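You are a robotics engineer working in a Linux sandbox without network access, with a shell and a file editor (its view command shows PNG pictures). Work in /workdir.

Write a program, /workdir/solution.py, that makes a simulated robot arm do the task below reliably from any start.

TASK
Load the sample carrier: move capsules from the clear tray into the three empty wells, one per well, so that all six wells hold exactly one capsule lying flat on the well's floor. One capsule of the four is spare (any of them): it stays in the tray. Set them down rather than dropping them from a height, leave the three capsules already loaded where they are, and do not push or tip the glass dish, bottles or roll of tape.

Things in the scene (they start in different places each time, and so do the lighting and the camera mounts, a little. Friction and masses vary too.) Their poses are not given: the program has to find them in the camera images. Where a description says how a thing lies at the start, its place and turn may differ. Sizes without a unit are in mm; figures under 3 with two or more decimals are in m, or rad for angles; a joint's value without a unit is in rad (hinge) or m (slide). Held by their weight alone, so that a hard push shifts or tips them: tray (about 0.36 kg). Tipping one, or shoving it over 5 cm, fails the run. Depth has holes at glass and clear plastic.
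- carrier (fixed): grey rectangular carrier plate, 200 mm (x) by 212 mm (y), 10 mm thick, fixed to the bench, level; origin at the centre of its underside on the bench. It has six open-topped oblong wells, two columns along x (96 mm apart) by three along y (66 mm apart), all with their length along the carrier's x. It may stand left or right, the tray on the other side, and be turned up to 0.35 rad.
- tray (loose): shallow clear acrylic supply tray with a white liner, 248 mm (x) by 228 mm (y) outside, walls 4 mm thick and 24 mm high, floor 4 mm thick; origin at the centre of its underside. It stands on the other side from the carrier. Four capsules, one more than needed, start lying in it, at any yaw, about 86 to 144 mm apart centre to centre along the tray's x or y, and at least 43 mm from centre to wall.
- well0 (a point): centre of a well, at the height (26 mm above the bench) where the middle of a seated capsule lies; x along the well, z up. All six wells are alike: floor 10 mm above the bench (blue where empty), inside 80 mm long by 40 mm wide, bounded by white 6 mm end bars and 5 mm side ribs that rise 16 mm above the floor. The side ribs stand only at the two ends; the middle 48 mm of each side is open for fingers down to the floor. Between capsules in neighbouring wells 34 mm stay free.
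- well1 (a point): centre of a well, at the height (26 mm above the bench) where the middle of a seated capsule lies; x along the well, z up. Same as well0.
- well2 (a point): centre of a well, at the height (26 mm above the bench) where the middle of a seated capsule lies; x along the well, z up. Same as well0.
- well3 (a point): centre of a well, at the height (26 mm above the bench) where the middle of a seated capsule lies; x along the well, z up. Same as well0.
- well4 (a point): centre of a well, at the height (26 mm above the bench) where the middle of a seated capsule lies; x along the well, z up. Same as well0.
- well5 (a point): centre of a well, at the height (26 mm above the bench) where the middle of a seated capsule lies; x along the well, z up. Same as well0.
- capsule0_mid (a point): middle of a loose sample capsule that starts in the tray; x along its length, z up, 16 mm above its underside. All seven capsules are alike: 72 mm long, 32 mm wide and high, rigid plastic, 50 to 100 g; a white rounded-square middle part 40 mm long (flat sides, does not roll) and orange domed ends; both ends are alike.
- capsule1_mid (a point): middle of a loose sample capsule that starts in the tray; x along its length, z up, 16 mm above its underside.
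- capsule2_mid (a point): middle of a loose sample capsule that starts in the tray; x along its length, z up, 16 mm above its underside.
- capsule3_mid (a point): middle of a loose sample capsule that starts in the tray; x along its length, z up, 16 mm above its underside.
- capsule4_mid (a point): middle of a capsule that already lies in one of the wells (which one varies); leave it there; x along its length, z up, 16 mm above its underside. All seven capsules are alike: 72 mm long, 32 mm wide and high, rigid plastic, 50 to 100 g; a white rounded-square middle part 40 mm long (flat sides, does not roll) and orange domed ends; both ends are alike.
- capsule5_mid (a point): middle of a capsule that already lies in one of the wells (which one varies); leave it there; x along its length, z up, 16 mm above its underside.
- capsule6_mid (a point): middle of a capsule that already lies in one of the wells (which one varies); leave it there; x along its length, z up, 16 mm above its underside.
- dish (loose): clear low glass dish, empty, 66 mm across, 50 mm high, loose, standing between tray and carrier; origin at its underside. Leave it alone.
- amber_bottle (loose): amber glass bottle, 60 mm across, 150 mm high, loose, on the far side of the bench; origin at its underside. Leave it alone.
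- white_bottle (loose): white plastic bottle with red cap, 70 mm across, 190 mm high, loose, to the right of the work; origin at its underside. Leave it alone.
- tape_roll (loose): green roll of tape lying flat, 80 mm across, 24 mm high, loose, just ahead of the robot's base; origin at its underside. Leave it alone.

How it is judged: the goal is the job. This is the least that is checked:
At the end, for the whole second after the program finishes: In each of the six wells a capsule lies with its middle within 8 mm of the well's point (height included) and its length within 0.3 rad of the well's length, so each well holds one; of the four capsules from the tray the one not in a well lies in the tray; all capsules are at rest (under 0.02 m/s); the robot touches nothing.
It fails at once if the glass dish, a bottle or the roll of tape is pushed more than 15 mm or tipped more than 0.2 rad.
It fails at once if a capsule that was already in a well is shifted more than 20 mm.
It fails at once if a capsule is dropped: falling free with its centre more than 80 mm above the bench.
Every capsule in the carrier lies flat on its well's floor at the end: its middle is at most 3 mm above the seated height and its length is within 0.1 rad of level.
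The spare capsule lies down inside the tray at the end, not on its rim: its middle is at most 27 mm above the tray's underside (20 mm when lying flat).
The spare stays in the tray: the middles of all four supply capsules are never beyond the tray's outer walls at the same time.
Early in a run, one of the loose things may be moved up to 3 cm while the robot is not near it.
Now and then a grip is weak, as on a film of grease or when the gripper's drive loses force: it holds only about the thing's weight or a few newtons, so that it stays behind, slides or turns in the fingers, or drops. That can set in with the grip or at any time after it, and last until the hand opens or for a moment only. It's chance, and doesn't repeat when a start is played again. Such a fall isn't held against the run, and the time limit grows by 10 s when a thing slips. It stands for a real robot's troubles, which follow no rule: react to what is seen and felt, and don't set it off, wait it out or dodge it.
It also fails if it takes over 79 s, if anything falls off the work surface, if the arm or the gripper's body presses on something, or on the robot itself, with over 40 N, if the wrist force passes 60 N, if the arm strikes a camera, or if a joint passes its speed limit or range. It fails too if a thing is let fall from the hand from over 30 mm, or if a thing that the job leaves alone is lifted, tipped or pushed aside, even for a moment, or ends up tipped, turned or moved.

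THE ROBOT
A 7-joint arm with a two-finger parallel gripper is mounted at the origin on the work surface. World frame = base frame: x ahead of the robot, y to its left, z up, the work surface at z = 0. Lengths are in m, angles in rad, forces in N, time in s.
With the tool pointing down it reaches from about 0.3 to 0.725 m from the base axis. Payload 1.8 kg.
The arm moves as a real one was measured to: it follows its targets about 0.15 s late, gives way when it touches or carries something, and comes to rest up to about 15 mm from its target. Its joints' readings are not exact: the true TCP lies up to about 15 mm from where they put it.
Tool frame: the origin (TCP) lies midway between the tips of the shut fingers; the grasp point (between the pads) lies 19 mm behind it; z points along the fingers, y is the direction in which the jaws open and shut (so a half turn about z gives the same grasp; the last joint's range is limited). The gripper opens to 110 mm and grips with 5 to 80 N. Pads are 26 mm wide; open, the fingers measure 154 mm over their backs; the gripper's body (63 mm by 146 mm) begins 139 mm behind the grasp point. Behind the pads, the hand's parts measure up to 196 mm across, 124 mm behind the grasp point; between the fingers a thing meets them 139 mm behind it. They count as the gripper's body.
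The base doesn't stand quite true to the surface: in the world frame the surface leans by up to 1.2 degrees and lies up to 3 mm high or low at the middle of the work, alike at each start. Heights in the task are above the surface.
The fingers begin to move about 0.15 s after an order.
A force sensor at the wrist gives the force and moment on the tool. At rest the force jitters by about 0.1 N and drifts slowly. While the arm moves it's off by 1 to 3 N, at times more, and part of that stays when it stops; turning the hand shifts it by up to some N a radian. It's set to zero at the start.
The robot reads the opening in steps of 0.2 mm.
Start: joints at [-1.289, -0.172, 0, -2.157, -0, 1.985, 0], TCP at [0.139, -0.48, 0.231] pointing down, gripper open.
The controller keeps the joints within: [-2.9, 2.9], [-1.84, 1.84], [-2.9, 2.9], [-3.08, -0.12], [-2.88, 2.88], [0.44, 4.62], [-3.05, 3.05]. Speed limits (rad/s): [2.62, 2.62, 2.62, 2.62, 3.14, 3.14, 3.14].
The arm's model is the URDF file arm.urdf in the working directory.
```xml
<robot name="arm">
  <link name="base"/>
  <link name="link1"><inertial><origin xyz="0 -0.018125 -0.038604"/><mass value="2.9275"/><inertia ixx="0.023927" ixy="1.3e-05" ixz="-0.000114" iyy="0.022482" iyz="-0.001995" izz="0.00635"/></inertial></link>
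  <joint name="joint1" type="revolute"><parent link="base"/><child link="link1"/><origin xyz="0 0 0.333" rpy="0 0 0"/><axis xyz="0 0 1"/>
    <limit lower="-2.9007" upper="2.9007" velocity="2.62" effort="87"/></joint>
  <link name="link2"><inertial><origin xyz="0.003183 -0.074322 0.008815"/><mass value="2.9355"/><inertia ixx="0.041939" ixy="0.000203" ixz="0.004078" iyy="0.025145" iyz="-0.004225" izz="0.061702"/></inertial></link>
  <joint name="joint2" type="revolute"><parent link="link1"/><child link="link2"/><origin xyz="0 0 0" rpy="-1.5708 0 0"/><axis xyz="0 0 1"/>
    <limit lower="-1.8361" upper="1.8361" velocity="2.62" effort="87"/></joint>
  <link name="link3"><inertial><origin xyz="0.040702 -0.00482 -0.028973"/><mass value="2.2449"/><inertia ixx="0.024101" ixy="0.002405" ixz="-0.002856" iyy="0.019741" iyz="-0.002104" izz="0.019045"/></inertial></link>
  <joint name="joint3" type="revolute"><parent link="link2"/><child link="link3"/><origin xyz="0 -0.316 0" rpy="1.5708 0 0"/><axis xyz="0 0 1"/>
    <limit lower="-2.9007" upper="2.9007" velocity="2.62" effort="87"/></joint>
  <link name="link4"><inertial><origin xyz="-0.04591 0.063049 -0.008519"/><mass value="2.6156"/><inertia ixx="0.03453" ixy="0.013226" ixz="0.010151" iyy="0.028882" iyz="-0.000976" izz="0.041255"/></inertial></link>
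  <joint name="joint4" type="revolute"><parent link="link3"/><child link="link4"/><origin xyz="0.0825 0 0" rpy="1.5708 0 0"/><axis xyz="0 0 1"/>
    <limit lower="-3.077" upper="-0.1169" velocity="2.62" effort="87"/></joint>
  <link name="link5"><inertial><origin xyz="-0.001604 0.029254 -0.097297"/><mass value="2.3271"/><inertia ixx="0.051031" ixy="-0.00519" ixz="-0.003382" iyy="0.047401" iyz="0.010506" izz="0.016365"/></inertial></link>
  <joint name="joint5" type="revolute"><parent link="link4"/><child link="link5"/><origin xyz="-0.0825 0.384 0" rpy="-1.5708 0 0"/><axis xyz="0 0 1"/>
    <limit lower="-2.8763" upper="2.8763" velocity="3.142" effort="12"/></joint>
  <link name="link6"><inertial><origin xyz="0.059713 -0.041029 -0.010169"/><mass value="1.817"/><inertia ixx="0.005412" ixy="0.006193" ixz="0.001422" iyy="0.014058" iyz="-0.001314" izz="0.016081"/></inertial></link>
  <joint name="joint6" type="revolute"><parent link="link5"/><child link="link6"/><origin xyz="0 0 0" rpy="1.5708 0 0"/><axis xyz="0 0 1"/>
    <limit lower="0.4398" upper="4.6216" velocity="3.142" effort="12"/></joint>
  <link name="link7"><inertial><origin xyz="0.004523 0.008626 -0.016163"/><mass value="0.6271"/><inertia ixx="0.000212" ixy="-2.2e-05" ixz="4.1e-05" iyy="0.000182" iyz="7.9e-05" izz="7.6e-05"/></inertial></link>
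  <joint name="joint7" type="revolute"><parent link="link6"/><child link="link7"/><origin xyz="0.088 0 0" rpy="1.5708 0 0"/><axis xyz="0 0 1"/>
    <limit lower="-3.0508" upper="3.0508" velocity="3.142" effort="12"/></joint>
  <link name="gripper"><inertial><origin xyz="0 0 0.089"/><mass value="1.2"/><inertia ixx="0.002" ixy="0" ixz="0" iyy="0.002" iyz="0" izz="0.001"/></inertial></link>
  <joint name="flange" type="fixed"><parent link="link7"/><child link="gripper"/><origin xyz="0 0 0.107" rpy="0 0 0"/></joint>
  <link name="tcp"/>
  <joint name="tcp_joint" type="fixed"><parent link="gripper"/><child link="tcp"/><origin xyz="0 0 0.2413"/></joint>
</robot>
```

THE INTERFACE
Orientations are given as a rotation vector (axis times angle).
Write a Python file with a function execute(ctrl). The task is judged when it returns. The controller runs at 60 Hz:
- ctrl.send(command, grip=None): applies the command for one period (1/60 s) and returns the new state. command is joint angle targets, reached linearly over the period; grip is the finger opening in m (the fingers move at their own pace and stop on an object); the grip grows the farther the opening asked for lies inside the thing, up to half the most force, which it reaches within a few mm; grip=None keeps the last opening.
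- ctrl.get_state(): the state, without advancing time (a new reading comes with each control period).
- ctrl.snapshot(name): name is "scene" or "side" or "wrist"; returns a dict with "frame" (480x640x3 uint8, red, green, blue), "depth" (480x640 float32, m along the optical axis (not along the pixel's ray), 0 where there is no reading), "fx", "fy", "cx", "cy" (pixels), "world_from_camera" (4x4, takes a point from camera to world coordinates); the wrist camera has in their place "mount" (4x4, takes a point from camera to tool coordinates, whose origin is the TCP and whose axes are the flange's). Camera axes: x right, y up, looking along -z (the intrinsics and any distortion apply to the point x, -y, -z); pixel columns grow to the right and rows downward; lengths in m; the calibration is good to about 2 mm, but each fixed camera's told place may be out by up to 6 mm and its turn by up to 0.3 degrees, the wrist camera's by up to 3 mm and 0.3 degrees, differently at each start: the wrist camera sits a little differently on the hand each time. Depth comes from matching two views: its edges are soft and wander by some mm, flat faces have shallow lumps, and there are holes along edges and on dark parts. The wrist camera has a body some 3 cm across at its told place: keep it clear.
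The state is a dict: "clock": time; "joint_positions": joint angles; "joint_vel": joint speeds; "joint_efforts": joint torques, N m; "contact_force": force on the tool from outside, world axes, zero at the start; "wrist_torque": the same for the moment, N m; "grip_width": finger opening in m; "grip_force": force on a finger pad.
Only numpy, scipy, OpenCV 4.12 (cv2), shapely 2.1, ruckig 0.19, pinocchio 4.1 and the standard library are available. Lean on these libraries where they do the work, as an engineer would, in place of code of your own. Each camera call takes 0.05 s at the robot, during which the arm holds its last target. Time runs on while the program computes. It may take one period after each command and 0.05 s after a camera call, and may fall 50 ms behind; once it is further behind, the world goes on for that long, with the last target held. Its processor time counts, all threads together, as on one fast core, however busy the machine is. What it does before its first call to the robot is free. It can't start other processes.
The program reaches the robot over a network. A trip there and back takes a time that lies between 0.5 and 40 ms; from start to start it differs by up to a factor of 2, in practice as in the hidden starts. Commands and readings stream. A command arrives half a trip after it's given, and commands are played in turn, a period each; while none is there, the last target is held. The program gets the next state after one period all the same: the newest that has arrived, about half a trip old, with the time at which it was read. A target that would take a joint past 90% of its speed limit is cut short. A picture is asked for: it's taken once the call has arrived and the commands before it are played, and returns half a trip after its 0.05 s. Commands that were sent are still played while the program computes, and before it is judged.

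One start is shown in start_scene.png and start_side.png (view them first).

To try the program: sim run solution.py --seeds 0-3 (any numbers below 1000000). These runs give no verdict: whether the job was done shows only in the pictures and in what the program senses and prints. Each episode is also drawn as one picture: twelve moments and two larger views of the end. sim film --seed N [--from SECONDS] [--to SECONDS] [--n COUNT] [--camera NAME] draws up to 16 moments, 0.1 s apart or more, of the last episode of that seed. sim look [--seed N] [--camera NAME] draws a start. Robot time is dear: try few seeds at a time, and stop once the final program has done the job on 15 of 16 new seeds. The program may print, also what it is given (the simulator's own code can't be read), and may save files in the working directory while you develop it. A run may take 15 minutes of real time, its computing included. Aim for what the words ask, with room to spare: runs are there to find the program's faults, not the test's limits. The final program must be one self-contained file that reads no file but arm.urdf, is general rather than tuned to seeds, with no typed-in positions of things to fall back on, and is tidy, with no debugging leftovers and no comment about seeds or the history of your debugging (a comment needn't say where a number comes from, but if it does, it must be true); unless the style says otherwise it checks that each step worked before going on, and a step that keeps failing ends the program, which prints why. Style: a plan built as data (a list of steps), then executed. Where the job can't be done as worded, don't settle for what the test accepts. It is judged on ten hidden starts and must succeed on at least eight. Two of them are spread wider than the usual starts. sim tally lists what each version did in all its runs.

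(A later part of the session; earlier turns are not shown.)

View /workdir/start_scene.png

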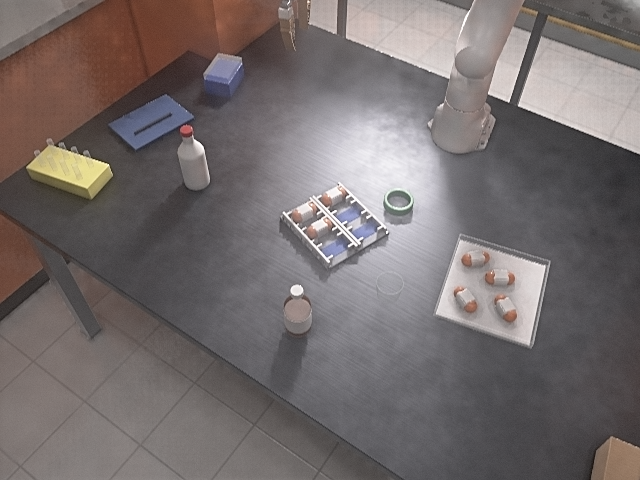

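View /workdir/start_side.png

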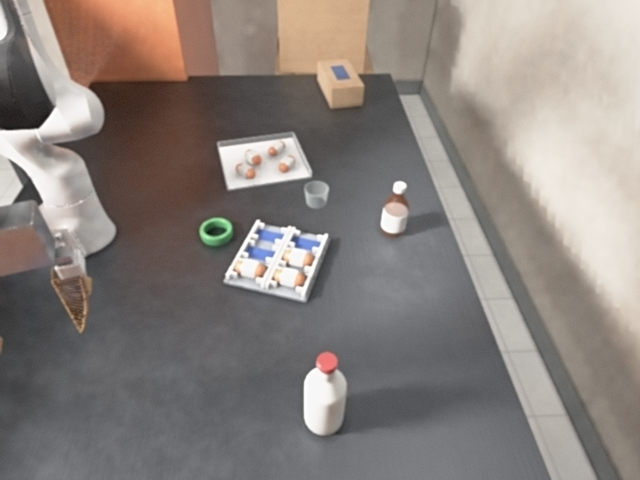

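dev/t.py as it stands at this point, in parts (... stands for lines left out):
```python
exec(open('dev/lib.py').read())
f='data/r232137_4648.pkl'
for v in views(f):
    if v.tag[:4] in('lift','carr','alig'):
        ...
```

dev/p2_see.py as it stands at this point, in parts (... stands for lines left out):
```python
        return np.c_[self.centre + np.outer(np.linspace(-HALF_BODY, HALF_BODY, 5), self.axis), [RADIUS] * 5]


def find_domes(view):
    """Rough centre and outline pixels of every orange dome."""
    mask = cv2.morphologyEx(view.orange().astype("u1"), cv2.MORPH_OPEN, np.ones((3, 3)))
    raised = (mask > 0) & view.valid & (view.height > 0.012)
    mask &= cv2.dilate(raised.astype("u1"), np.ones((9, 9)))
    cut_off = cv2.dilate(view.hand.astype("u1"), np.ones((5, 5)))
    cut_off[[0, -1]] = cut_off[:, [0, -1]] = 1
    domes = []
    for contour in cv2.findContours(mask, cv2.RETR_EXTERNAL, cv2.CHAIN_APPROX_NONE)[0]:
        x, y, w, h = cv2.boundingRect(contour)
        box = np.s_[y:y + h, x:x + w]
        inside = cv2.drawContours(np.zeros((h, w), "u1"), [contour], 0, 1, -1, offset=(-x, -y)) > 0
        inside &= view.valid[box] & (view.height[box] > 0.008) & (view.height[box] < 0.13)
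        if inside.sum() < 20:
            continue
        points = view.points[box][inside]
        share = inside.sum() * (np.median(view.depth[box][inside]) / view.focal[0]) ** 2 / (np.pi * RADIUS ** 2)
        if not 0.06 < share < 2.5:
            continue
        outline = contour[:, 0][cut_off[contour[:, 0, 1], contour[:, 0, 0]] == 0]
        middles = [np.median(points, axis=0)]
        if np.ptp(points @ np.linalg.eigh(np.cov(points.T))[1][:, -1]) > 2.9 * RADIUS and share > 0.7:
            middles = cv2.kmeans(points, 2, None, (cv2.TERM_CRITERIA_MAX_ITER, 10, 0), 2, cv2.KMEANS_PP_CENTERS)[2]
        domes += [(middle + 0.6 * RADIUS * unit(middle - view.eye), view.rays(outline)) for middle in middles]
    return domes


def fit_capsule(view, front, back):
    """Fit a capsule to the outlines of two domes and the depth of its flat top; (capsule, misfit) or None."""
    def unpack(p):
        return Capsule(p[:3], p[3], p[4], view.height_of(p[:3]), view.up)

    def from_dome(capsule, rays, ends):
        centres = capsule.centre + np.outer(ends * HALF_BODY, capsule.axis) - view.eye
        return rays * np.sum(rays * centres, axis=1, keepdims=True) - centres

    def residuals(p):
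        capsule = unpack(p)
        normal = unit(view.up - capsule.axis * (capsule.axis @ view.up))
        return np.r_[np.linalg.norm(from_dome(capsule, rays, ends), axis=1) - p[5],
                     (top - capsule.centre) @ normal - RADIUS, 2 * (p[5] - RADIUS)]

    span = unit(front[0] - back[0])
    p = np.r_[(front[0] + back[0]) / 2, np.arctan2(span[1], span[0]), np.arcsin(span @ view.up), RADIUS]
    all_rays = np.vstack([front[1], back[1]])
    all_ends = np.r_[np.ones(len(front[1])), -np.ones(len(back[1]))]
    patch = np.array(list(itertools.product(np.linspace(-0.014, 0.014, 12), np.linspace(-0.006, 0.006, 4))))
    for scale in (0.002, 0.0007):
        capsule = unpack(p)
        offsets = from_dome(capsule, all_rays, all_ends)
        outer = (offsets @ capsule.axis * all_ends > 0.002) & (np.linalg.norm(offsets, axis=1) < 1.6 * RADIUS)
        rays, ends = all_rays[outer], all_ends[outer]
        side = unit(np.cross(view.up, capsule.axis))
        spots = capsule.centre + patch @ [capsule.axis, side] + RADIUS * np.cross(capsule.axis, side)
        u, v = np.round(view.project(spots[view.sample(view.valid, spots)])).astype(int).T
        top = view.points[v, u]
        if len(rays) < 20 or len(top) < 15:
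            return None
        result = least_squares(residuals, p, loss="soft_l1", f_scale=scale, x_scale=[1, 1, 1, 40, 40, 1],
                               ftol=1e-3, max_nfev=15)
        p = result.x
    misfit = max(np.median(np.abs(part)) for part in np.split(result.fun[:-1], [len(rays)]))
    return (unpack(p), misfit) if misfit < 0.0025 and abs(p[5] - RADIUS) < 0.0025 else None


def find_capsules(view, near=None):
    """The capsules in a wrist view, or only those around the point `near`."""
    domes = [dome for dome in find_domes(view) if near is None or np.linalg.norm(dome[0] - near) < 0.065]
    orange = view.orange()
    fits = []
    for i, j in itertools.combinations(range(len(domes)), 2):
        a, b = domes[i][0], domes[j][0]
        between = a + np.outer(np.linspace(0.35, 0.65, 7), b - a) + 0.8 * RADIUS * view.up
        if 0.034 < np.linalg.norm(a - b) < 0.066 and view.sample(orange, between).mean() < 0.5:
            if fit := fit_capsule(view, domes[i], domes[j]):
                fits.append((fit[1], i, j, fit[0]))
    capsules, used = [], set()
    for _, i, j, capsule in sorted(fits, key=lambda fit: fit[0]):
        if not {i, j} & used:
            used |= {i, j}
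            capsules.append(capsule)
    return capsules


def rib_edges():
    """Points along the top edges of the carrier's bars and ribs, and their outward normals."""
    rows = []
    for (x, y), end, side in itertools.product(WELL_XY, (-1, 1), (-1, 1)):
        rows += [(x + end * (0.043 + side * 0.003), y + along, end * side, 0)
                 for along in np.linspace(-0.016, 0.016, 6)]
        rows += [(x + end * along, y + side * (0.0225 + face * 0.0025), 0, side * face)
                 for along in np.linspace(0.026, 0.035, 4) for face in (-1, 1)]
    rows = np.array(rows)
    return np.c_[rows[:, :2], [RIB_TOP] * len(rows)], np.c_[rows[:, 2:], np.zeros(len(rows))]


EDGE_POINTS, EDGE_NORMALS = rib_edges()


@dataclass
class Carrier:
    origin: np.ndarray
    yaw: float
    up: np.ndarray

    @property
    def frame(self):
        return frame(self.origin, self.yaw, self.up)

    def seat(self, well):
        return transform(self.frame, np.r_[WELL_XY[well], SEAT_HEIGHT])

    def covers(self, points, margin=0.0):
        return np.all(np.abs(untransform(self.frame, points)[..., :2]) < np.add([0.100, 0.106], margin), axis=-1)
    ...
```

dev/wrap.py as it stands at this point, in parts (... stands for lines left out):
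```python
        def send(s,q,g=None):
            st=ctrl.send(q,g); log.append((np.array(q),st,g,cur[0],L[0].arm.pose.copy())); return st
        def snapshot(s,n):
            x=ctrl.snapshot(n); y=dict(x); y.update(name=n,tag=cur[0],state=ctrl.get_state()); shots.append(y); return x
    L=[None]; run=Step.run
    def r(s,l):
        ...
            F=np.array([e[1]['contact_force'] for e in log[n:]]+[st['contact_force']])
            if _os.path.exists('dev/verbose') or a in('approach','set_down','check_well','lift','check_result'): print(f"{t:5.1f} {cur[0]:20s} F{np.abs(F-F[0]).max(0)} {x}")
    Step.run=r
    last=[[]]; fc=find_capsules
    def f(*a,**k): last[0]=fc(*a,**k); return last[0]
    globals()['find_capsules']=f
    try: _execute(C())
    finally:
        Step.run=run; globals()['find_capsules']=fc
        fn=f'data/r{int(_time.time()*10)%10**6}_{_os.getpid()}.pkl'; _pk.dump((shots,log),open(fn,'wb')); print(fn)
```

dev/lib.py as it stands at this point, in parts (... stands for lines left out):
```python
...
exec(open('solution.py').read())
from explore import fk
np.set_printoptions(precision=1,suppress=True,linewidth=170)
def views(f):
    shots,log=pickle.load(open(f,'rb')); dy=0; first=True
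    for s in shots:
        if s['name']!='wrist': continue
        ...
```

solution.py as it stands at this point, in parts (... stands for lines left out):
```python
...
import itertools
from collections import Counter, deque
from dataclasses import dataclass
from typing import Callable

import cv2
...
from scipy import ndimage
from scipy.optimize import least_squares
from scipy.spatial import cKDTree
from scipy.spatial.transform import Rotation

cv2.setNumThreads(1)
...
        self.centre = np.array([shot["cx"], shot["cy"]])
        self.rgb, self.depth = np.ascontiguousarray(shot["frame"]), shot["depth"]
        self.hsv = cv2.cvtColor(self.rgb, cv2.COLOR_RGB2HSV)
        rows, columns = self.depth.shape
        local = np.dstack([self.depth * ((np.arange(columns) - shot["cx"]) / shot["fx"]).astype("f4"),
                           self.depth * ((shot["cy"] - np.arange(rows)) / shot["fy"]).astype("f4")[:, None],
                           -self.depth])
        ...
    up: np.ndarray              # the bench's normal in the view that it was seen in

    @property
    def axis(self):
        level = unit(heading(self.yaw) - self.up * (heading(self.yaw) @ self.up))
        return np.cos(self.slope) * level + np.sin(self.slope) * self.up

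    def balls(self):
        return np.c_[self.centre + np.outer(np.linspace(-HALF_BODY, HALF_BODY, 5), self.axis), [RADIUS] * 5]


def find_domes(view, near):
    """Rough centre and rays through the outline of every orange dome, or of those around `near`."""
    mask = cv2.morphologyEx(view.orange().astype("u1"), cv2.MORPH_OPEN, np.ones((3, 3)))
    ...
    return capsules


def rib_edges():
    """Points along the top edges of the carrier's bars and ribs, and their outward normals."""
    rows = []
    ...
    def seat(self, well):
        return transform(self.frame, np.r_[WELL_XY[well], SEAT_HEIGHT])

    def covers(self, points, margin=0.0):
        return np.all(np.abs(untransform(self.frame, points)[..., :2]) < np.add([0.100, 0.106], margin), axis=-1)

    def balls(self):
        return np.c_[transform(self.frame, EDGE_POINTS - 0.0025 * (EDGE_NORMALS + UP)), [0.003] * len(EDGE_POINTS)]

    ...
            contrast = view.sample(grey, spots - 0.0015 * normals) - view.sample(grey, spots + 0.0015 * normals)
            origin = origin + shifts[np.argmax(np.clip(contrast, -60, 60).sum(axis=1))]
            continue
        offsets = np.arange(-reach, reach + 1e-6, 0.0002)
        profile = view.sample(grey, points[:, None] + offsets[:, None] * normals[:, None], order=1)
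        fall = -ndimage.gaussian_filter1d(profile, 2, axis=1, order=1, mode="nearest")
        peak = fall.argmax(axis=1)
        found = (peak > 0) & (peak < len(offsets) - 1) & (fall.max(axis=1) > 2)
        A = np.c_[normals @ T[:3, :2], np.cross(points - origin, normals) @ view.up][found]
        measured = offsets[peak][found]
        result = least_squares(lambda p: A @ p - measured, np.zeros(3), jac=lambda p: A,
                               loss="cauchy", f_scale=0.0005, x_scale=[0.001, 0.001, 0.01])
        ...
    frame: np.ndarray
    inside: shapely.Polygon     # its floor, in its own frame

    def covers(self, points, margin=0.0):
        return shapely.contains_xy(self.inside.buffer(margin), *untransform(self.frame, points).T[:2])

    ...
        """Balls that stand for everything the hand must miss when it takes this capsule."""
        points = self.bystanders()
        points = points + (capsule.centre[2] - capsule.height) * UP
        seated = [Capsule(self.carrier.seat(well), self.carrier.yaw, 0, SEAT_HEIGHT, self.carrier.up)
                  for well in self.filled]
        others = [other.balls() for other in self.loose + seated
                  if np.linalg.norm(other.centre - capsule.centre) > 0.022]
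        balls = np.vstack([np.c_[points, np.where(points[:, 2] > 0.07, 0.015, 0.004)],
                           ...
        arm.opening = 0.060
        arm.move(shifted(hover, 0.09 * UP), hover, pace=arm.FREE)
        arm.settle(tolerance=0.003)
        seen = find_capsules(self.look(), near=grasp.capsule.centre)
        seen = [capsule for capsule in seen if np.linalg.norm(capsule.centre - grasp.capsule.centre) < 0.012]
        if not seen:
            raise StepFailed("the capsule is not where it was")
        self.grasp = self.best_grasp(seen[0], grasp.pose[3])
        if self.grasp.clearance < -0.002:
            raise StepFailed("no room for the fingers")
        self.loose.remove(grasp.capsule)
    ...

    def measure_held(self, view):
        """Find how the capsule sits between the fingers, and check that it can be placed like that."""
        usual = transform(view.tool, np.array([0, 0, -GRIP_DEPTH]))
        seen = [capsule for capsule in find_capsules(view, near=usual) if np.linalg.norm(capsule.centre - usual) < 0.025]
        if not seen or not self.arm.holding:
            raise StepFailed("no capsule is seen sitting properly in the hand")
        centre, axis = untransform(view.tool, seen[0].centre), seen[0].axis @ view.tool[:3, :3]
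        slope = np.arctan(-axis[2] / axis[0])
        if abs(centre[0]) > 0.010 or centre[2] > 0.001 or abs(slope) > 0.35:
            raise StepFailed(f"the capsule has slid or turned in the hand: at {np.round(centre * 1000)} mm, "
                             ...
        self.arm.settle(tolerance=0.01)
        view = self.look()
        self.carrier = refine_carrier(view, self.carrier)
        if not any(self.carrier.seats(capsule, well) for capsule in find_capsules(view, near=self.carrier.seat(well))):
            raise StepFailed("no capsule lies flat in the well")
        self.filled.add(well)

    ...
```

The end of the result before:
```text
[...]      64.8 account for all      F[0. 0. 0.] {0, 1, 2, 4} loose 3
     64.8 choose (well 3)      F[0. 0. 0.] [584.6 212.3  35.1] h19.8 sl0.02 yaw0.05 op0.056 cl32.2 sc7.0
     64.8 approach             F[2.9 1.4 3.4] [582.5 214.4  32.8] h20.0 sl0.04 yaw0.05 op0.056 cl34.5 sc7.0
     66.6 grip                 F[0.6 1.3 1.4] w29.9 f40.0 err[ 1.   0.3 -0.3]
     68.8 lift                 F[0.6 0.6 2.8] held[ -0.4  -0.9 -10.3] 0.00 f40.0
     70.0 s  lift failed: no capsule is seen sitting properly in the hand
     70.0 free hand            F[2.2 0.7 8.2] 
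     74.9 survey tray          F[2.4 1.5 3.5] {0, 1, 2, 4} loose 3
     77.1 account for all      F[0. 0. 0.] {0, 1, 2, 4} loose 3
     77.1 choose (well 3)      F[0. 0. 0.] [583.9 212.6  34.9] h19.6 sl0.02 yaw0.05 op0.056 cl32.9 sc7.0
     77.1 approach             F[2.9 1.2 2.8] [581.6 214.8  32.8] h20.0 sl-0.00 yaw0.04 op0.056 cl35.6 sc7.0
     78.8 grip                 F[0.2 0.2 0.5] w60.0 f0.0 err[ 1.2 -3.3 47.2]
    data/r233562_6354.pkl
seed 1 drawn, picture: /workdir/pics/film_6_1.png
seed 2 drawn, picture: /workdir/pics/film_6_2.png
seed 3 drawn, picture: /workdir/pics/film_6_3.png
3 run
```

```bash
cd /workdir; wc -l solution.py dev/p*.py; ls -la data; cat > dev/t.py <<'E'
exec(open('dev/lib.py').read())
ims=[]
for f,ts in(('data/r232137_4648.pkl',(12.8,14.1,28.4)),('data/r233765_6353.pkl',(10.2,25.7,58.2)),('data/r233562_6354.pkl',(27.7,43.2))):
  for v in views(f):
    if min(abs(v.t-t) for t in ts)<.15:
        ims.append(draw(v,[],(235,200,355,400),3))
        z=-untransform(v.tool,v.points)[...,2]; dd=cv2.applyColorMap(np.clip((z+.05)/.13*255,0,255).astype('u1'),cv2.COLORMAP_TURBO); dd[v.depth==0]=0
        v.rgb=dd[...,::-1]; ims.append(draw(v,[],(235,200,355,400),3))
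grid(ims,6)
E
python3 dev/t.py
```

View /workdir/dev/m1.png

```text
  1053 solution.py
   252 dev/p1_arm.py
   392 dev/p2_see.py
   400 dev/p3_job.py
  2097 total
total 314520
drwxr-xr-x 2 agent agent     4096 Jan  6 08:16 .
drwxr-xr-x 5 agent agent     4096 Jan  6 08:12 ..
-rw-r--r-- 1 agent agent 37160901 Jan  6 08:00 ex0.pkl
-rw-r--r-- 1 agent agent 37160901 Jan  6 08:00 ex1.pkl
-rw-r--r-- 1 agent agent 56501210 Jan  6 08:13 r232137_4648.pkl
-rw-r--r-- 1 agent agent 60804098 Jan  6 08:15 r233562_6354.pkl
-rw-r--r-- 1 agent agent 63312150 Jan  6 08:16 r233765_6353.pkl
-rw-r--r-- 1 agent agent 67108864 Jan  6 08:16 r233910_6352.pkl
```

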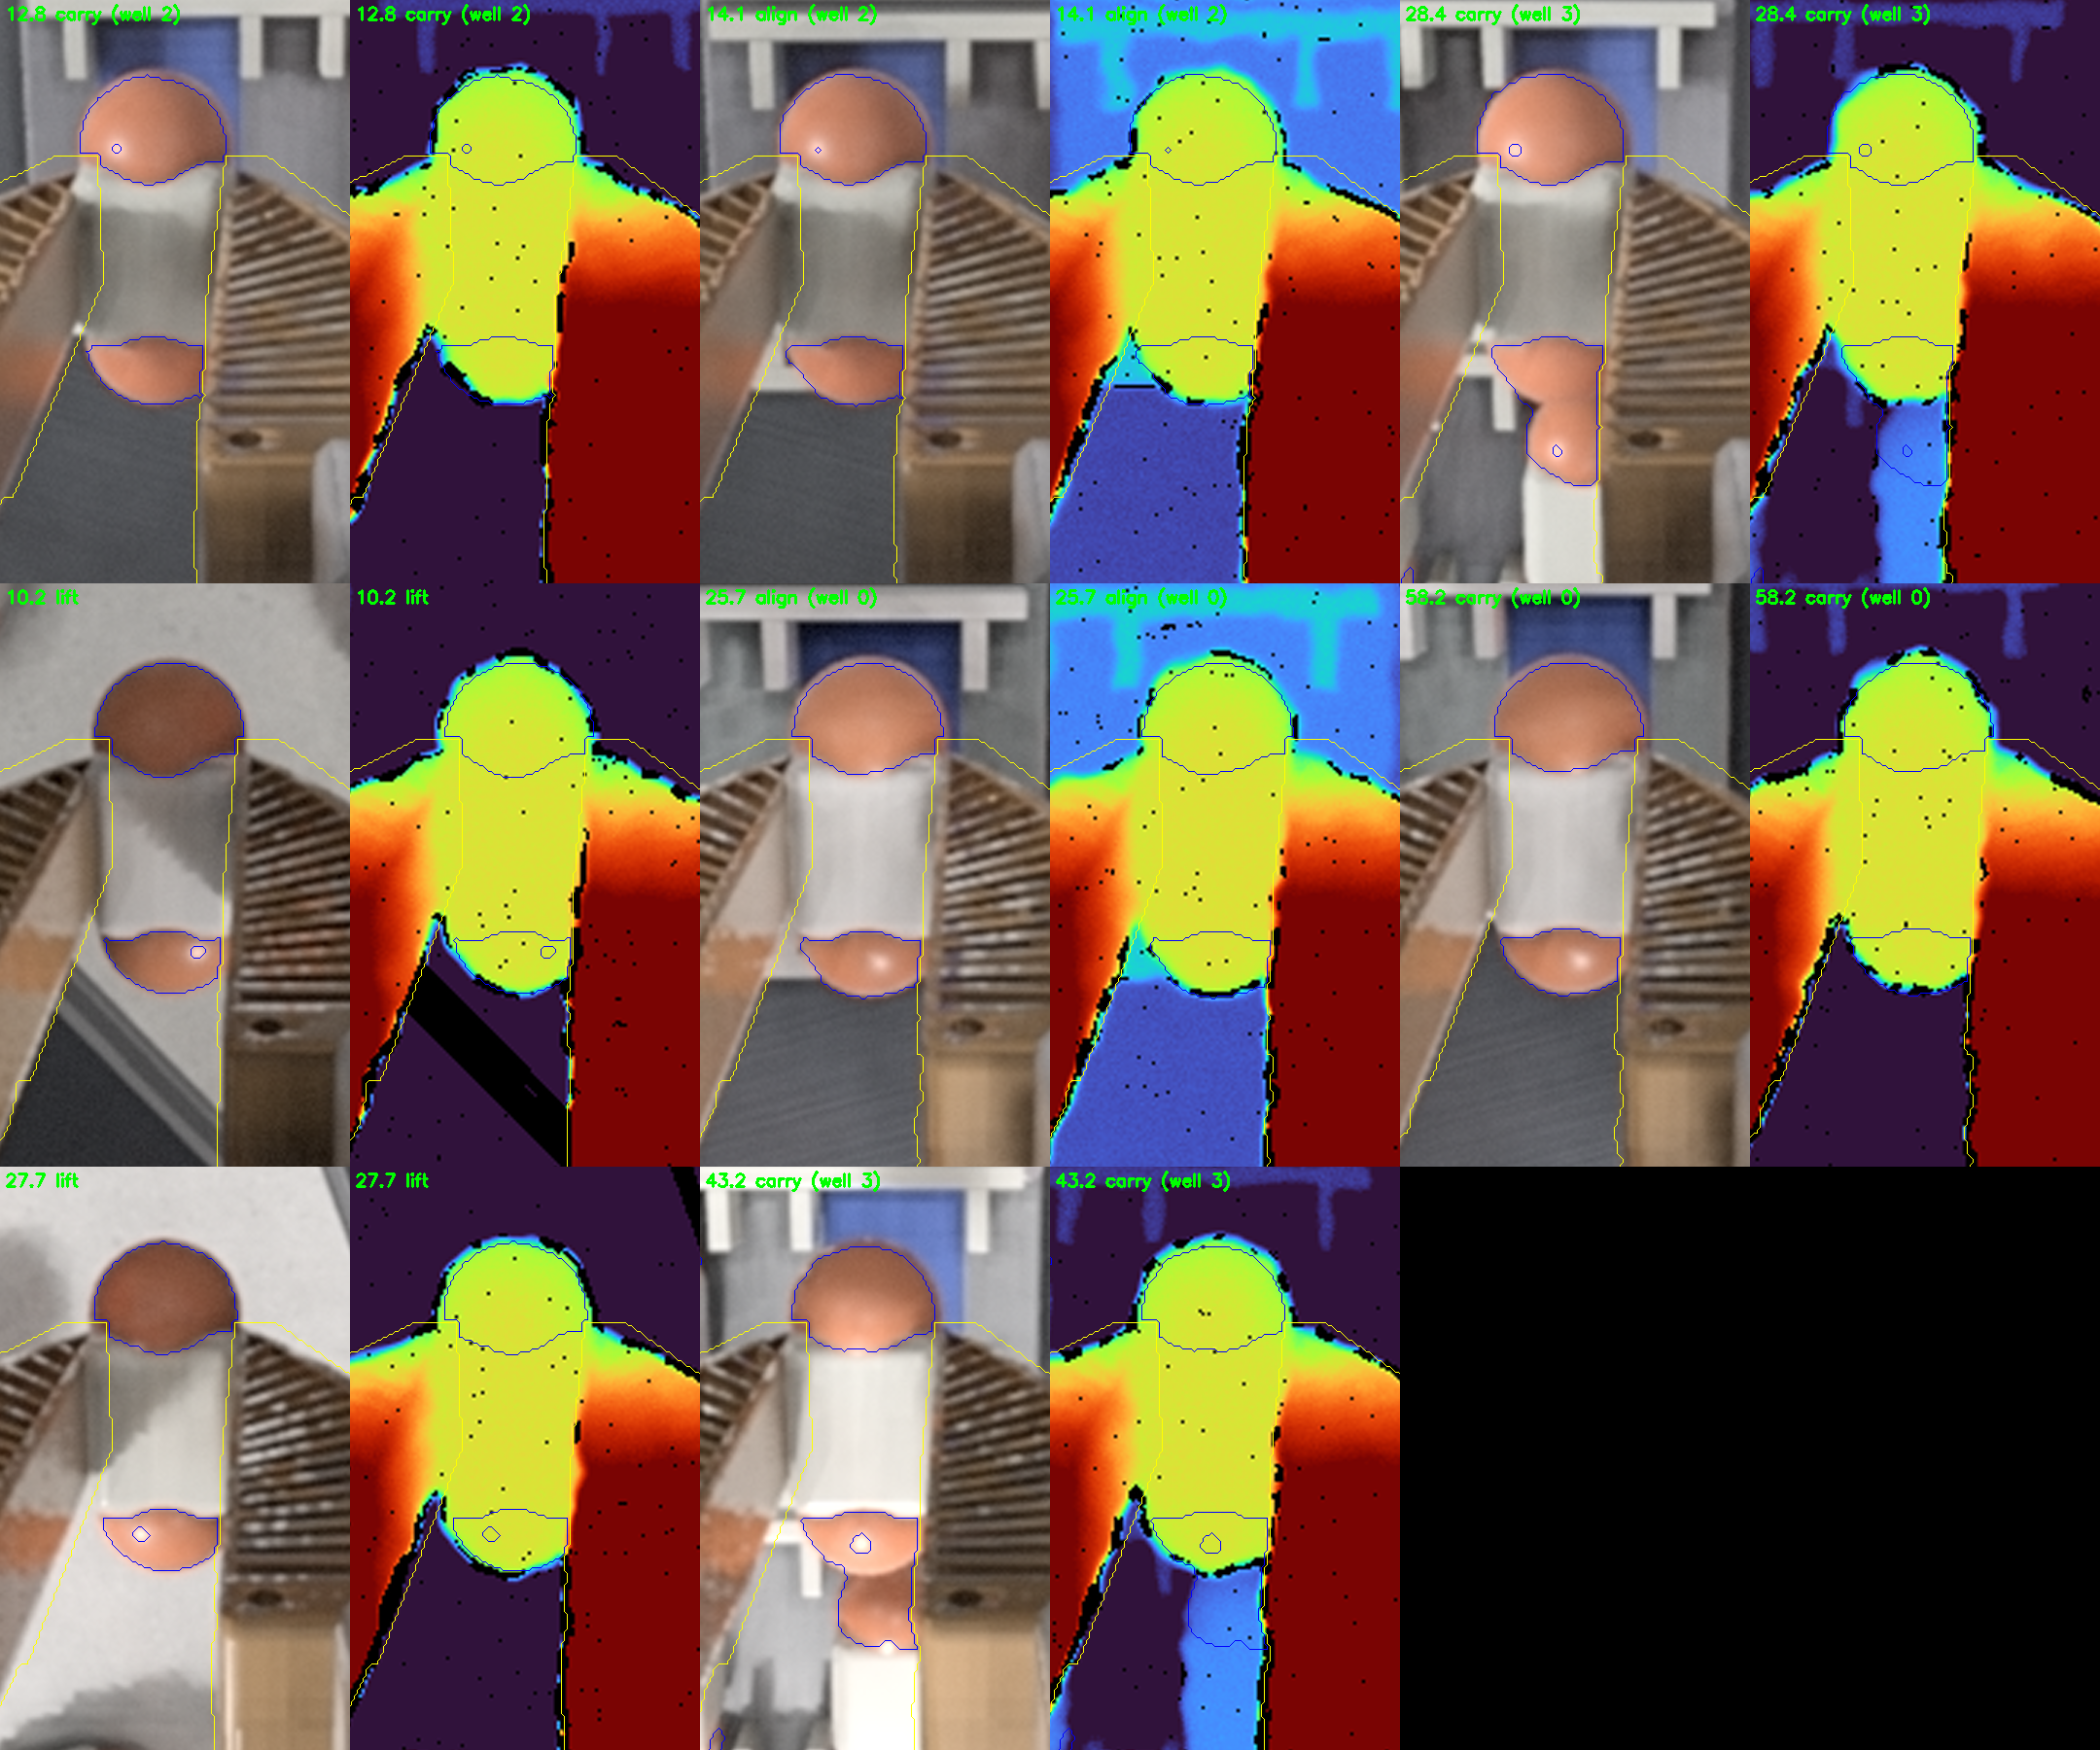

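```bash
cd /workdir; rm data/r233910*; python3 - <<'E'
s=open('solution.py').read()
def rep(a,b):
    global s
    assert s.count(a)==1,a
    s=s.replace(a,b)
a=s.index("def find_domes");b=s.index("def rib_edges")
s=s[:a]+'''def find_domes(view):
    """Rough centres of the orange domes."""
    mask = view.orange() & (view.height > 0.008) & (view.height < 0.13)
    mask = cv2.morphologyEx(mask.astype("u1"), cv2.MORPH_OPEN, np.ones((3, 3)))
    smooth = view.valid & (cv2.morphologyEx(cv2.medianBlur(view.depth, 3), cv2.MORPH_GRADIENT, np.ones((3, 3))) < 0.008)
    labels = ndimage.label(mask)[0]
    domes = []
    for label, box in enumerate(ndimage.find_objects(labels), start=1):
        inside = (labels[box] == label) & smooth[box]
        points = view.points[box][inside]
        area = np.sum((view.depth[box][inside] / view.focal[0]) ** 2) / (np.pi * RADIUS ** 2)
        if len(points) < 12 or not 0.05 < area < 2.5:
            continue
        middles = [np.median(points, axis=0)]
        if np.linalg.eigvalsh(np.cov(points.T))[-1] > (0.7 * RADIUS) ** 2:      # two domes that run together
            middles = cv2.kmeans(points, 2, None, (cv2.TERM_CRITERIA_MAX_ITER, 10, 0), 2, cv2.KMEANS_PP_CENTERS)[2]
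        domes += [middle + 0.6 * RADIUS * unit(middle - view.eye) for middle in middles]
    return domes


def find_edges(view, image, points, normals, reach):
    """Where the image falls most steeply along each normal: offsets, and the levels inside and outside."""
    offsets = np.arange(-reach - 0.002, reach + 0.0021, 0.00025)
    profile = view.sample(image, points[:, None] + offsets[:, None] * normals[:, None], order=1)
    peak = 8 + ndimage.gaussian_filter1d(profile, 2, axis=1, order=1)[:, 8:-8].argmin(axis=1)
    rows = np.arange(len(points))
    return offsets[peak], profile[rows, peak - 8], profile[rows, peak + 8]


def dome_outline(view, capsule, end, reach):
    """Rays through the outline of one dome, looked for within `reach` of where `capsule` puts it."""
    centre = capsule.centre + end * HALF_BODY * capsule.axis
    sight = unit(centre - view.eye)
    side = unit(np.cross(sight, capsule.axis))
    angles = np.linspace(0, 2 * np.pi, 56, endpoint=False)
    normals = np.outer(np.cos(angles), side) + np.outer(np.sin(angles), np.cross(sight, side))
    in_front = centre + RADIUS * normals[:, None] - np.linspace(0, 0.03, 11)[:, None] * sight
    hidden = np.all(np.abs((in_front - capsule.centre) @ capsule.axes.T)
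                    < [HALF_BODY + 0.002, RADIUS + 0.001, RADIUS + 0.001], axis=2).any(axis=1)
    normals = normals[~hidden & (end * normals @ capsule.axis > 0)]
    offsets, inside, outside = find_edges(view, view.redness, centre + RADIUS * normals, normals, reach)
    points = centre + (RADIUS + offsets[:, None]) * normals
    found = (inside > 18) & (outside < 0.6 * inside) & view.sample(~view.hand, points + 0.0015 * normals)
    return view.rays(view.project(points[found]))


def flat_top(view, capsule):
    """Measured points on the flat top of a capsule."""
    patch = np.array(list(itertools.product(np.linspace(-0.014, 0.014, 12), np.linspace(-0.006, 0.006, 4), [RADIUS])))
    spots = capsule.centre + patch @ capsule.axes
    columns, rows = np.round(view.project(spots[view.sample(view.valid, spots)])).astype(int).T
    return view.points[rows, columns]


def fit_capsule(view, guess, yaw_weight=0.01):
    """Fit a capsule to the outlines of its domes and the depth of its top; (support, capsule) or None."""
    def unpack(p):
        return Capsule(p[:3], p[3], p[4], view.height_of(p[:3]), view.up)

    def residuals(p):
        capsule = unpack(p)
        centres = capsule.centre + np.outer(ends * HALF_BODY, capsule.axis) - view.eye
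        return np.r_[np.linalg.norm(centres - rays * np.sum(rays * centres, axis=1, keepdims=True), axis=1) - p[5],
                     (top - capsule.centre) @ capsule.axes[2] - RADIUS,
                     2 * (p[5] - RADIUS), yaw_weight * (p[3] - guess.yaw)]

    p = np.r_[guess.centre, guess.yaw, guess.slope, RADIUS]
    for reach, scale in ((0.009, 0.002), (0.004, 0.001), (0.002, 0.0005)):
        outlines = [dome_outline(view, unpack(p), end, reach) for end in (-1, 1)]
        rays, ends = np.vstack(outlines), np.repeat([-1, 1], list(map(len, outlines)))
        top = flat_top(view, unpack(p))
        if len(rays) < 12 or len(top) < 15:
            return None
        result = least_squares(residuals, p, loss="soft_l1", f_scale=scale, x_scale=[1, 1, 1, 40, 40, 1],
                               ftol=0.01, max_nfev=10)
        p = result.x
    support = np.sum(np.abs(result.fun[:len(rays)]) < 0.001)
    if support < 14 or np.median(np.abs(result.fun[len(rays):-2])) > 0.0025 or abs(p[5] - RADIUS) > 0.002:
        return None
    return support, unpack(p)


def find_capsules(view, near=None):
    """The capsules in a wrist view, or only those around the point `near`."""
    domes = [dome for dome in find_domes(view) if near is None or np.linalg.norm(dome - near) < 0.055]
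    orange = view.orange()
    fits = []
    for a, b in itertools.combinations(domes, 2):
        middle, span = (a + b) / 2, b - a
        if not 0.034 < np.linalg.norm(span) < 0.066:
            continue
        guess = Capsule(middle, np.arctan2(span[1], span[0]), np.arcsin(unit(span) @ view.up), 0, view.up)
        back = middle + np.outer(np.linspace(-0.007, 0.007, 7), guess.axis) + RADIUS * guess.axes[2]
        if view.sample(orange, back).mean() < 0.5 and (fit := fit_capsule(view, guess)):
            fits.append(fit)
    capsules = []
    for _, capsule in sorted(fits, key=lambda fit: -fit[0]):
        if all(cdist(capsule.balls(), other.balls()).min() > 1.4 * RADIUS for other in capsules):
            capsules.append(capsule)
    return capsules


def find_again(view, guess, within, yaw_weight=0.01):
    """The capsule that lies within a distance of where `guess` is, or None."""
    fit = fit_capsule(view, guess, yaw_weight)
    for capsule in [fit[1]] if fit else find_capsules(view, near=guess.centre):
        if np.linalg.norm(capsule.centre - guess.centre) < within:
            return capsule
    return None


'''+s[b:]
rep('''    def balls(self):
        return np.c_[self.centre +''','''    @cached_property
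    def axes(self):
        """Rows: along it, across it, and out of its top."""
        across = unit(np.cross(self.up, self.axis))
        return np.array([self.axis, across, np.cross(self.axis, across)])

    def balls(self):
        return np.c_[self.centre +''')
rep('''    @property
    def axis(self):''','''    @cached_property
    def axis(self):''')
rep("from typing import","from functools import cached_property\nfrom typing import")
rep("from scipy.spatial.transform","from scipy.spatial.distance import cdist\nfrom scipy.spatial.transform")
rep('''        rows, columns = self.depth.shape
''','''        self.redness = self.rgb[..., 0].astype("f4") - self.rgb[..., 2]
        rows, columns = self.depth.shape
''')
rep('''        offsets = np.arange(-reach, reach + 1e-6, 0.0002)
        profile = view.sample(grey, points[:, None] + offsets[:, None] * normals[:, None], order=1)
        fall = -ndimage.gaussian_filter1d(profile, 2, axis=1, order=1, mode="nearest")
        peak = fall.argmax(axis=1)
        found = (peak > 0) & (peak < len(offsets) - 1) & (fall.max(axis=1) > 2)
''','''        offsets, inside, outside = find_edges(view, grey, points, normals, reach)
        found = inside - outside > 12
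''')
rep("measured = offsets[peak][found]","measured = offsets[found]")
rep('''        seen = find_capsules(self.look(), near=grasp.capsule.centre)
        seen = [capsule for capsule in seen if np.linalg.norm(capsule.centre - grasp.capsule.centre) < 0.012]
        if not seen:
            raise StepFailed("the capsule is not where it was")
        self.grasp = self.best_grasp(seen[0], grasp.pose[3])
''','''        capsule = find_again(self.look(), grasp.capsule, within=0.014)
        if capsule is None:
            raise StepFailed("the capsule is not where it was")
        self.grasp = self.best_grasp(capsule, grasp.pose[3])
''')
rep('''        usual = transform(view.tool, np.array([0, 0, -GRIP_DEPTH]))
        seen = [capsule for capsule in find_capsules(view, near=usual) if np.linalg.norm(capsule.centre - usual) < 0.025]
        if not seen or not self.arm.holding:
            raise StepFailed("no capsule is seen sitting properly in the hand")
        centre, axis = untransform(view.tool, seen[0].centre), seen[0].axis @ view.tool[:3, :3]
''','''        ahead = view.tool[:3, 0]
        usual = Capsule(transform(view.tool, np.array([0, 0, -GRIP_DEPTH])), np.arctan2(ahead[1], ahead[0]),
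                        np.arcsin(ahead @ view.up), 0, view.up)
        capsule = find_again(view, usual, within=0.025, yaw_weight=0.2)
        if capsule is None or not self.arm.holding:
            raise StepFailed("no capsule is seen sitting properly in the hand")
        centre, axis = untransform(view.tool, capsule.centre), capsule.axis @ view.tool[:3, :3]
''')
rep('''        if not any(self.carrier.seats(capsule, well) for capsule in find_capsules(view, near=self.carrier.seat(well))):
''','''        capsule = find_again(view, self.carrier.seated(well), within=0.02)
        if capsule is None or not self.carrier.seats(capsule, well):
''')
rep('''        seated = [Capsule(self.carrier.seat(well), self.carrier.yaw, 0, SEAT_HEIGHT, self.carrier.up)
                  for well in self.filled]
''','''        seated = [self.carrier.seated(well) for well in self.filled]
''')
rep('''    def covers(self, points, margin=0.0):
        return np.all(''','''    def seated(self, well):
        """A capsule as it should lie in this well."""
        return Capsule(self.seat(well), self.yaw, 0.0, SEAT_HEIGHT, self.up)

    def covers(self, points, margin=0.0):
        return np.all(''')
open('solution.py','w').write(s)
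w=open('dev/wrap.py').read()
w=w.replace("shots.append(y); return x","shots.append(y); return x").replace("        fn=f'data","        for y in shots: y['frame']=cv2.imencode('.png',y['frame'])[1]; y['depth']=cv2.imencode('.png',np.clip(y['depth']*2e4+.5,0,65535).astype('u2'))[1]\n        fn=f'data")
w=w.replace("    last=[[]]; fc=find_capsules\n","    last=[[]]; fc=find_capsules; fa=find_again\n    def g(*a,**k): c=fa(*a,**k); last[0]=[c] if c else []; return c\n    globals()['find_again']=g\n").replace("globals()['find_capsules']=fc\n","globals()['find_capsules']=fc; globals()['find_again']=fa\n")
open('dev/wrap.py','w').write(w)
l=open('dev/lib.py').read()
l=l.replace("    shots,log=pickle.load(open(f,'rb')); dy=0","    shots,log=load(f); dy=0").replace("def views(f):","""def load(f):
    shots,log=pickle.load(open(f,'rb'))
    for y in shots:
        if y['frame'].ndim<3: y['frame']=cv2.imdecode(y['frame'],-1); y['depth']=(cv2.imdecode(y['depth'],-1)/2e4).astype('f4')
    return shots,log
def views(f):""")
open('dev/lib.py','w').write(l)
E
cat > dev/treg.py <<'E'
exec(open('dev/lib.py').read())
import types
for f in sys.argv[1:]:
  print(f); C=None
  for v in views(f):
    t=time.process_time(); x=''
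    if v.tag[:4] in('lift','carr','alig'):
        L=types.SimpleNamespace(arm=types.SimpleNamespace(holding=True))
        try: Loader.measure_held(L,v); x=f'{L.held[0]*1e3} {L.held[1]:.2f}'
        except StepFailed as e: x='FAIL '+str(e)
        if v.tag[:4]!='lift':
            C=refine_carrier(v,C); x+=f' car {C.origin*1e3} {C.yaw:.4f}'
    else:
        cs=find_capsules(v)
        if v.tag=='survey carrier': C=refine_carrier(v,C or guess_carrier(v,cs,v.tool[:3,3]+.095*v.tool[:3,0]-[0,0,.27]))
        if v.tag[:7]=='check w': C=refine_carrier(v,C)
        if v.tag in('survey carrier',) or v.tag[:5]=='check': x=' '.join(f'{untransform(C.frame,c.centre)*1e3}{c.slope:.2f}' for c in cs if C.covers(c.centre))
        else: x=f'{len(find_domes(v))} {len(cs)} '+' '.join(f'({wrap(c.yaw,np.pi):.2f},{c.slope:.2f},{c.height*1e3:.1f})' for c in sorted(cs,key=lambda c:c.centre[0]))
    print(f'{v.t:5.1f} {v.tag:20s} {time.process_time()-t:.2f}',x)
E
OMP_NUM_THREADS=1 python3 dev/treg.py data/r*.pkl
```

```text
data/r232137_4648.pkl
  0.1 find work            0.01 2 0 
  2.5 survey carrier       0.13 [47.6  0.2 25.5]0.04 [-48.  -65.4  25.7]-0.00 [-48.    0.2  25.7]-0.03
  4.5 survey tray          0.15 13 8 (-1.33,0.02,19.7) (1.03,0.00,-11.2) (-0.45,-0.05,19.7) (0.71,0.06,8.2) (0.32,-0.04,25.7) (-1.52,0.03,19.7) (0.93,-0.01,19.8) (-1.42,-0.04,-11.6)
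  6.5 approach             0.07 6 3 (-0.43,-0.01,19.5) (-1.50,0.03,19.9) (0.94,0.01,19.7)
 10.0 lift                 0.01 [-0.8 -0.2 -9.9] 0.00
 12.8 carry (well 2)       0.03 [ -0.8  -0.1 -10.1] 0.00 car [ 491.7 -226.5    7.9] 0.3032
 14.1 align (well 2)       0.03 [ -0.7  -0.  -10.2] 0.00 car [ 491.5 -225.7    7.5] 0.3036
 17.4 check well (well 2)  0.12 [-47.8 -65.7  25.6]-0.02 [47.8  0.2 25.5]-0.01 [-47.4  64.5  25.6]-0.01
 19.9 survey tray          0.11 12 4 (-1.33,-0.02,19.4) (-0.45,-0.03,19.8) (0.33,-0.03,25.5) (-1.52,0.02,20.0)
 22.0 approach             0.04 5 2 (-0.43,0.00,19.7) (-1.51,-0.00,19.9)
 25.4 lift                 0.01 [ -0.8   0.1 -10.4] 0.00
 28.4 carry (well 3)       0.03 [ -0.5  -0.2 -10.4] 0.00 car [ 491.6 -227.1    6. ] 0.3005
 37.7 survey tray          0.10 12 4 (-1.32,0.01,19.3) (0.30,0.00,25.5) (0.30,0.05,19.8) (-1.51,0.01,19.3)
 39.7 approach             0.04 5 2 (0.31,0.00,19.7) (-1.50,0.02,19.7)
 43.1 lift                 0.01 [-1.2 -0.1 -9.9] 0.00
 45.7 carry (well 3)       0.03 [ -0.8  -0.1 -10. ] 0.00 car [ 491.6 -227.1    6. ] 0.3004
 55.0 survey tray          0.11 12 4 (-1.33,0.05,19.6) (0.33,-0.03,25.4) (0.30,0.02,19.9) (-1.51,-0.03,19.7)
 57.0 approach             0.04 5 2 (0.30,0.00,19.6) (-1.51,-0.00,19.7)
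 60.5 lift                 0.01 [ -1.   -0.1 -10.1] 0.00
 63.0 carry (well 3)       0.03 [ -0.9  -0.2 -10. ] 0.00 car [ 491.7 -227.2    6. ] 0.3013
 72.3 survey tray          0.09 12 5 (-1.33,0.01,19.5) (0.65,-0.30,6.7) (0.30,0.01,25.4) (0.31,-0.01,19.4) (-1.51,0.01,19.5)
 74.3 approach             0.04 5 2 (0.30,0.02,19.5) (-1.51,0.01,19.8)
 77.8 lift                 0.01 [-1.1 -0.2 -9.9] 0.00
data/r233562_6354.pkl
  0.1 find work            0.01 2 0 
  2.3 survey carrier       0.21 [-49.3 -66.1  26. ]-0.02 [-49.3  -0.2  26. ]-0.02 [46.7 -0.  26.1]0.02
  3.7 survey tray          0.14 13 5 (0.05,-0.03,26.4) (0.06,-0.05,26.2) (-0.30,0.01,19.6) (-0.79,-0.04,19.8) (0.05,-0.02,25.8)
  6.3 survey tray          0.14 14 9 (0.04,0.01,26.5) (-0.04,0.06,26.6) (-0.31,0.02,19.8) (0.65,0.04,20.0) (0.80,-0.01,-11.0) (-0.76,-0.02,19.8) (0.04,-0.02,25.5) (0.67,-0.11,-10.0) (0.96,0.05,20.3)
  8.6 approach             0.04 4 2 (0.68,0.04,20.0) (-0.76,0.02,20.0)
 12.0 lift                 0.01 [ -1.9   0.4 -10.3] 0.00
 14.7 carry (well 2)       0.03 [ -1.7   0.1 -10.5] 0.00 car [ 526.9 -186.2    8. ] 0.0457
 16.0 align (well 2)       0.03 [ -1.6   0.2 -10.4] 0.00 car [ 526.7 -185.5    7.7] 0.0455
 16.9 align (well 2)       0.03 [ -1.7   0.3 -10.5] 0.00 car [ 526.8 -185.6    7.8] 0.0456
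 20.1 check well (well 2)  0.11 [48.1  0.2 26. ]0.03 [-47.9 -65.7  26. ]-0.01 [-49.3  63.5  25.8]0.01
 22.3 survey tray          0.11 13 6 (0.10,-0.05,25.7) (0.00,0.01,26.1) (-0.30,0.01,19.7) (0.64,-0.01,20.0) (0.02,-0.00,25.8) (0.96,-0.00,20.0)
 24.3 approach             0.02 3 1 (0.96,-0.02,19.9)
 27.7 lift                 0.02 [ -1.3  -0.  -10.7] 0.00
 35.3 survey tray          0.10 13 6 (0.08,-0.04,25.8) (0.07,-0.08,25.6) (-0.31,-0.01,19.6) (0.65,-0.00,19.7) (0.06,-0.06,25.6) (0.95,0.01,20.0)
 37.2 approach             0.03 5 1 (0.95,-0.03,19.9)
 40.6 lift                 0.02 [ -1.7  -0.  -10.3] 0.00
 43.2 carry (well 3)       0.03 [ -1.3   0.2 -10.4] 0.00 car [ 526.7 -187.1    6.1] 0.0455
 52.2 survey tray          0.12 13 8 (0.04,-0.01,25.9) (0.09,-0.08,25.7) (-0.31,0.01,19.8) (-0.02,0.03,7.4) (0.65,0.06,20.1) (0.50,0.04,-10.2) (0.04,-0.02,26.0) (0.04,0.03,19.7)
 54.0 approach             0.02 4 1 (0.06,-0.00,19.7)
 57.4 lift                 0.02 [ -1.2   0.4 -10.4] 0.00
 64.8 survey tray          0.12 13 7 (0.09,-0.04,25.3) (0.19,-0.18,25.1) (-0.31,-0.03,19.8) (0.65,0.05,20.0) (0.58,0.01,-11.0) (0.01,-0.01,25.0) (0.05,0.00,19.7)
 66.6 approach             0.05 3 1 (0.05,-0.01,20.0)
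 70.0 lift                 0.02 [ -1.8   0.5 -10.5] 0.00
 77.0 survey tray          0.13 13 8 (0.09,-0.02,25.9) (0.12,-0.15,25.0) (-0.30,-0.01,19.9) (0.05,-0.01,6.5) (0.65,0.01,20.0) (0.59,-0.03,-10.7) (0.04,-0.01,25.6) (0.04,-0.00,19.5)
 78.8 approach             0.05 3 1 (0.05,-0.03,20.0)
data/r233765_6353.pkl
  0.1 find work            0.01 2 0 
  3.0 survey carrier       0.11 [-49.5  65.8  26.2]-0.02 [-49.3  -0.5  25.8]0.04 [47.  -0.6 26.3]-0.03
  4.8 survey tray          0.12 10 6 (0.67,-0.03,20.1) (-0.46,-0.01,-10.9) (-1.04,0.02,20.1) (-0.85,0.00,20.0) (-0.33,-0.04,26.0) (-1.30,0.00,19.7)
  6.8 approach             0.14 8 5 (0.68,0.01,20.2) (-1.04,-0.00,20.1) (1.55,0.10,-10.2) (-0.86,-0.00,20.1) (-1.30,-0.01,20.1)
 10.2 lift                 0.01 [ -2.    0.3 -10.7] 0.00
 17.0 survey tray          0.13 10 6 (0.67,0.01,20.1) (-1.03,0.05,20.0) (-1.46,-0.01,-11.4) (-0.86,-0.01,20.0) (-0.28,0.03,26.4) (-1.30,-0.02,19.9)
 18.8 approach             0.14 8 5 (0.68,0.01,20.0) (-0.48,0.01,-11.0) (-1.04,-0.02,20.0) (-0.85,-0.02,20.1) (-1.30,-0.00,20.2)
 22.2 lift                 0.02 [ -2.    0.4 -11.1] 0.00
 24.4 carry (well 0)       0.03 [ -1.8   0.3 -11.2] 0.00 car [542.3 102.2   7.6] -0.3009
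 25.7 align (well 0)       0.03 [ -1.7   0.4 -11.1] 0.00 car [541.8 102.6   7.7] -0.3008
 33.9 survey tray          0.10 10 6 (0.67,0.00,19.8) (-0.31,0.01,20.0) (-0.48,-0.04,-10.6) (-0.86,-0.02,19.9) (-0.30,-0.01,26.7) (-1.31,-0.03,20.0)
 35.8 approach             0.09 8 4 (0.68,-0.02,20.0) (-0.30,0.00,20.1) (-0.85,-0.00,20.2) (-1.30,-0.02,20.2)
 39.2 lift                 0.02 [ -1.9   0.2 -10.3] 0.00
 41.3 carry (well 0)       0.03 [ -1.4   0.3 -10.8] 0.00 car [542.4 102.3   7.8] -0.3011
 42.6 align (well 0)       0.03 [ -1.4   0.3 -10.6] 0.00 car [541.7 102.7   7.7] -0.3012
 50.9 survey tray          0.11 10 6 (0.67,0.00,20.3) (-0.31,-0.01,19.8) (-0.49,-0.01,-10.7) (-0.86,-0.02,20.2) (-0.34,-0.03,26.1) (-1.30,-0.01,20.5)
 52.7 approach             0.08 8 4 (0.68,-0.01,20.1) (-0.30,-0.03,20.1) (-0.86,0.01,20.1) (-1.30,0.00,20.2)
 56.1 lift                 0.01 [ -1.8   0.1 -10.6] 0.00
 58.2 carry (well 0)       0.03 [ -1.5   0.3 -10.6] 0.00 car [542.3 102.1   7.7] -0.3008
 66.2 survey tray          0.11 10 6 (0.67,0.00,20.2) (-0.31,0.04,20.0) (-0.49,-0.06,-10.8) (-0.85,-0.02,20.1) (-0.28,0.02,26.0) (-1.30,-0.01,20.1)
 68.1 approach             0.10 8 4 (0.68,-0.01,20.1) (-0.30,-0.01,20.2) (-0.86,0.00,20.2) (-1.30,0.00,20.2)
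 74.0 survey tray          0.12 10 6 (0.66,-0.01,20.4) (-0.32,0.00,19.6) (-0.47,-0.05,-10.8) (-0.86,-0.03,19.6) (-0.28,0.03,26.3) (-1.31,-0.04,20.2)
 75.9 approach             0.10 8 5 (0.68,0.00,20.0) (-0.31,0.00,20.2) (-0.47,0.01,-11.2) (-0.85,0.00,20.1) (-1.31,-0.02,20.2)
 79.2 lift                 0.02 [ -1.9   0.2 -10.4] 0.00
 85.7 survey tray          0.13 11 6 (0.67,-0.01,19.9) (-0.31,0.04,19.8) (-0.45,-0.05,-11.2) (-0.85,0.02,20.0) (-0.27,0.03,26.4) (-1.31,-0.03,20.0)
 87.4 approach             0.08 8 4 (0.68,-0.03,20.0) (-0.32,-0.01,19.9) (-0.85,0.00,20.2) (-1.30,0.01,20.3)
```

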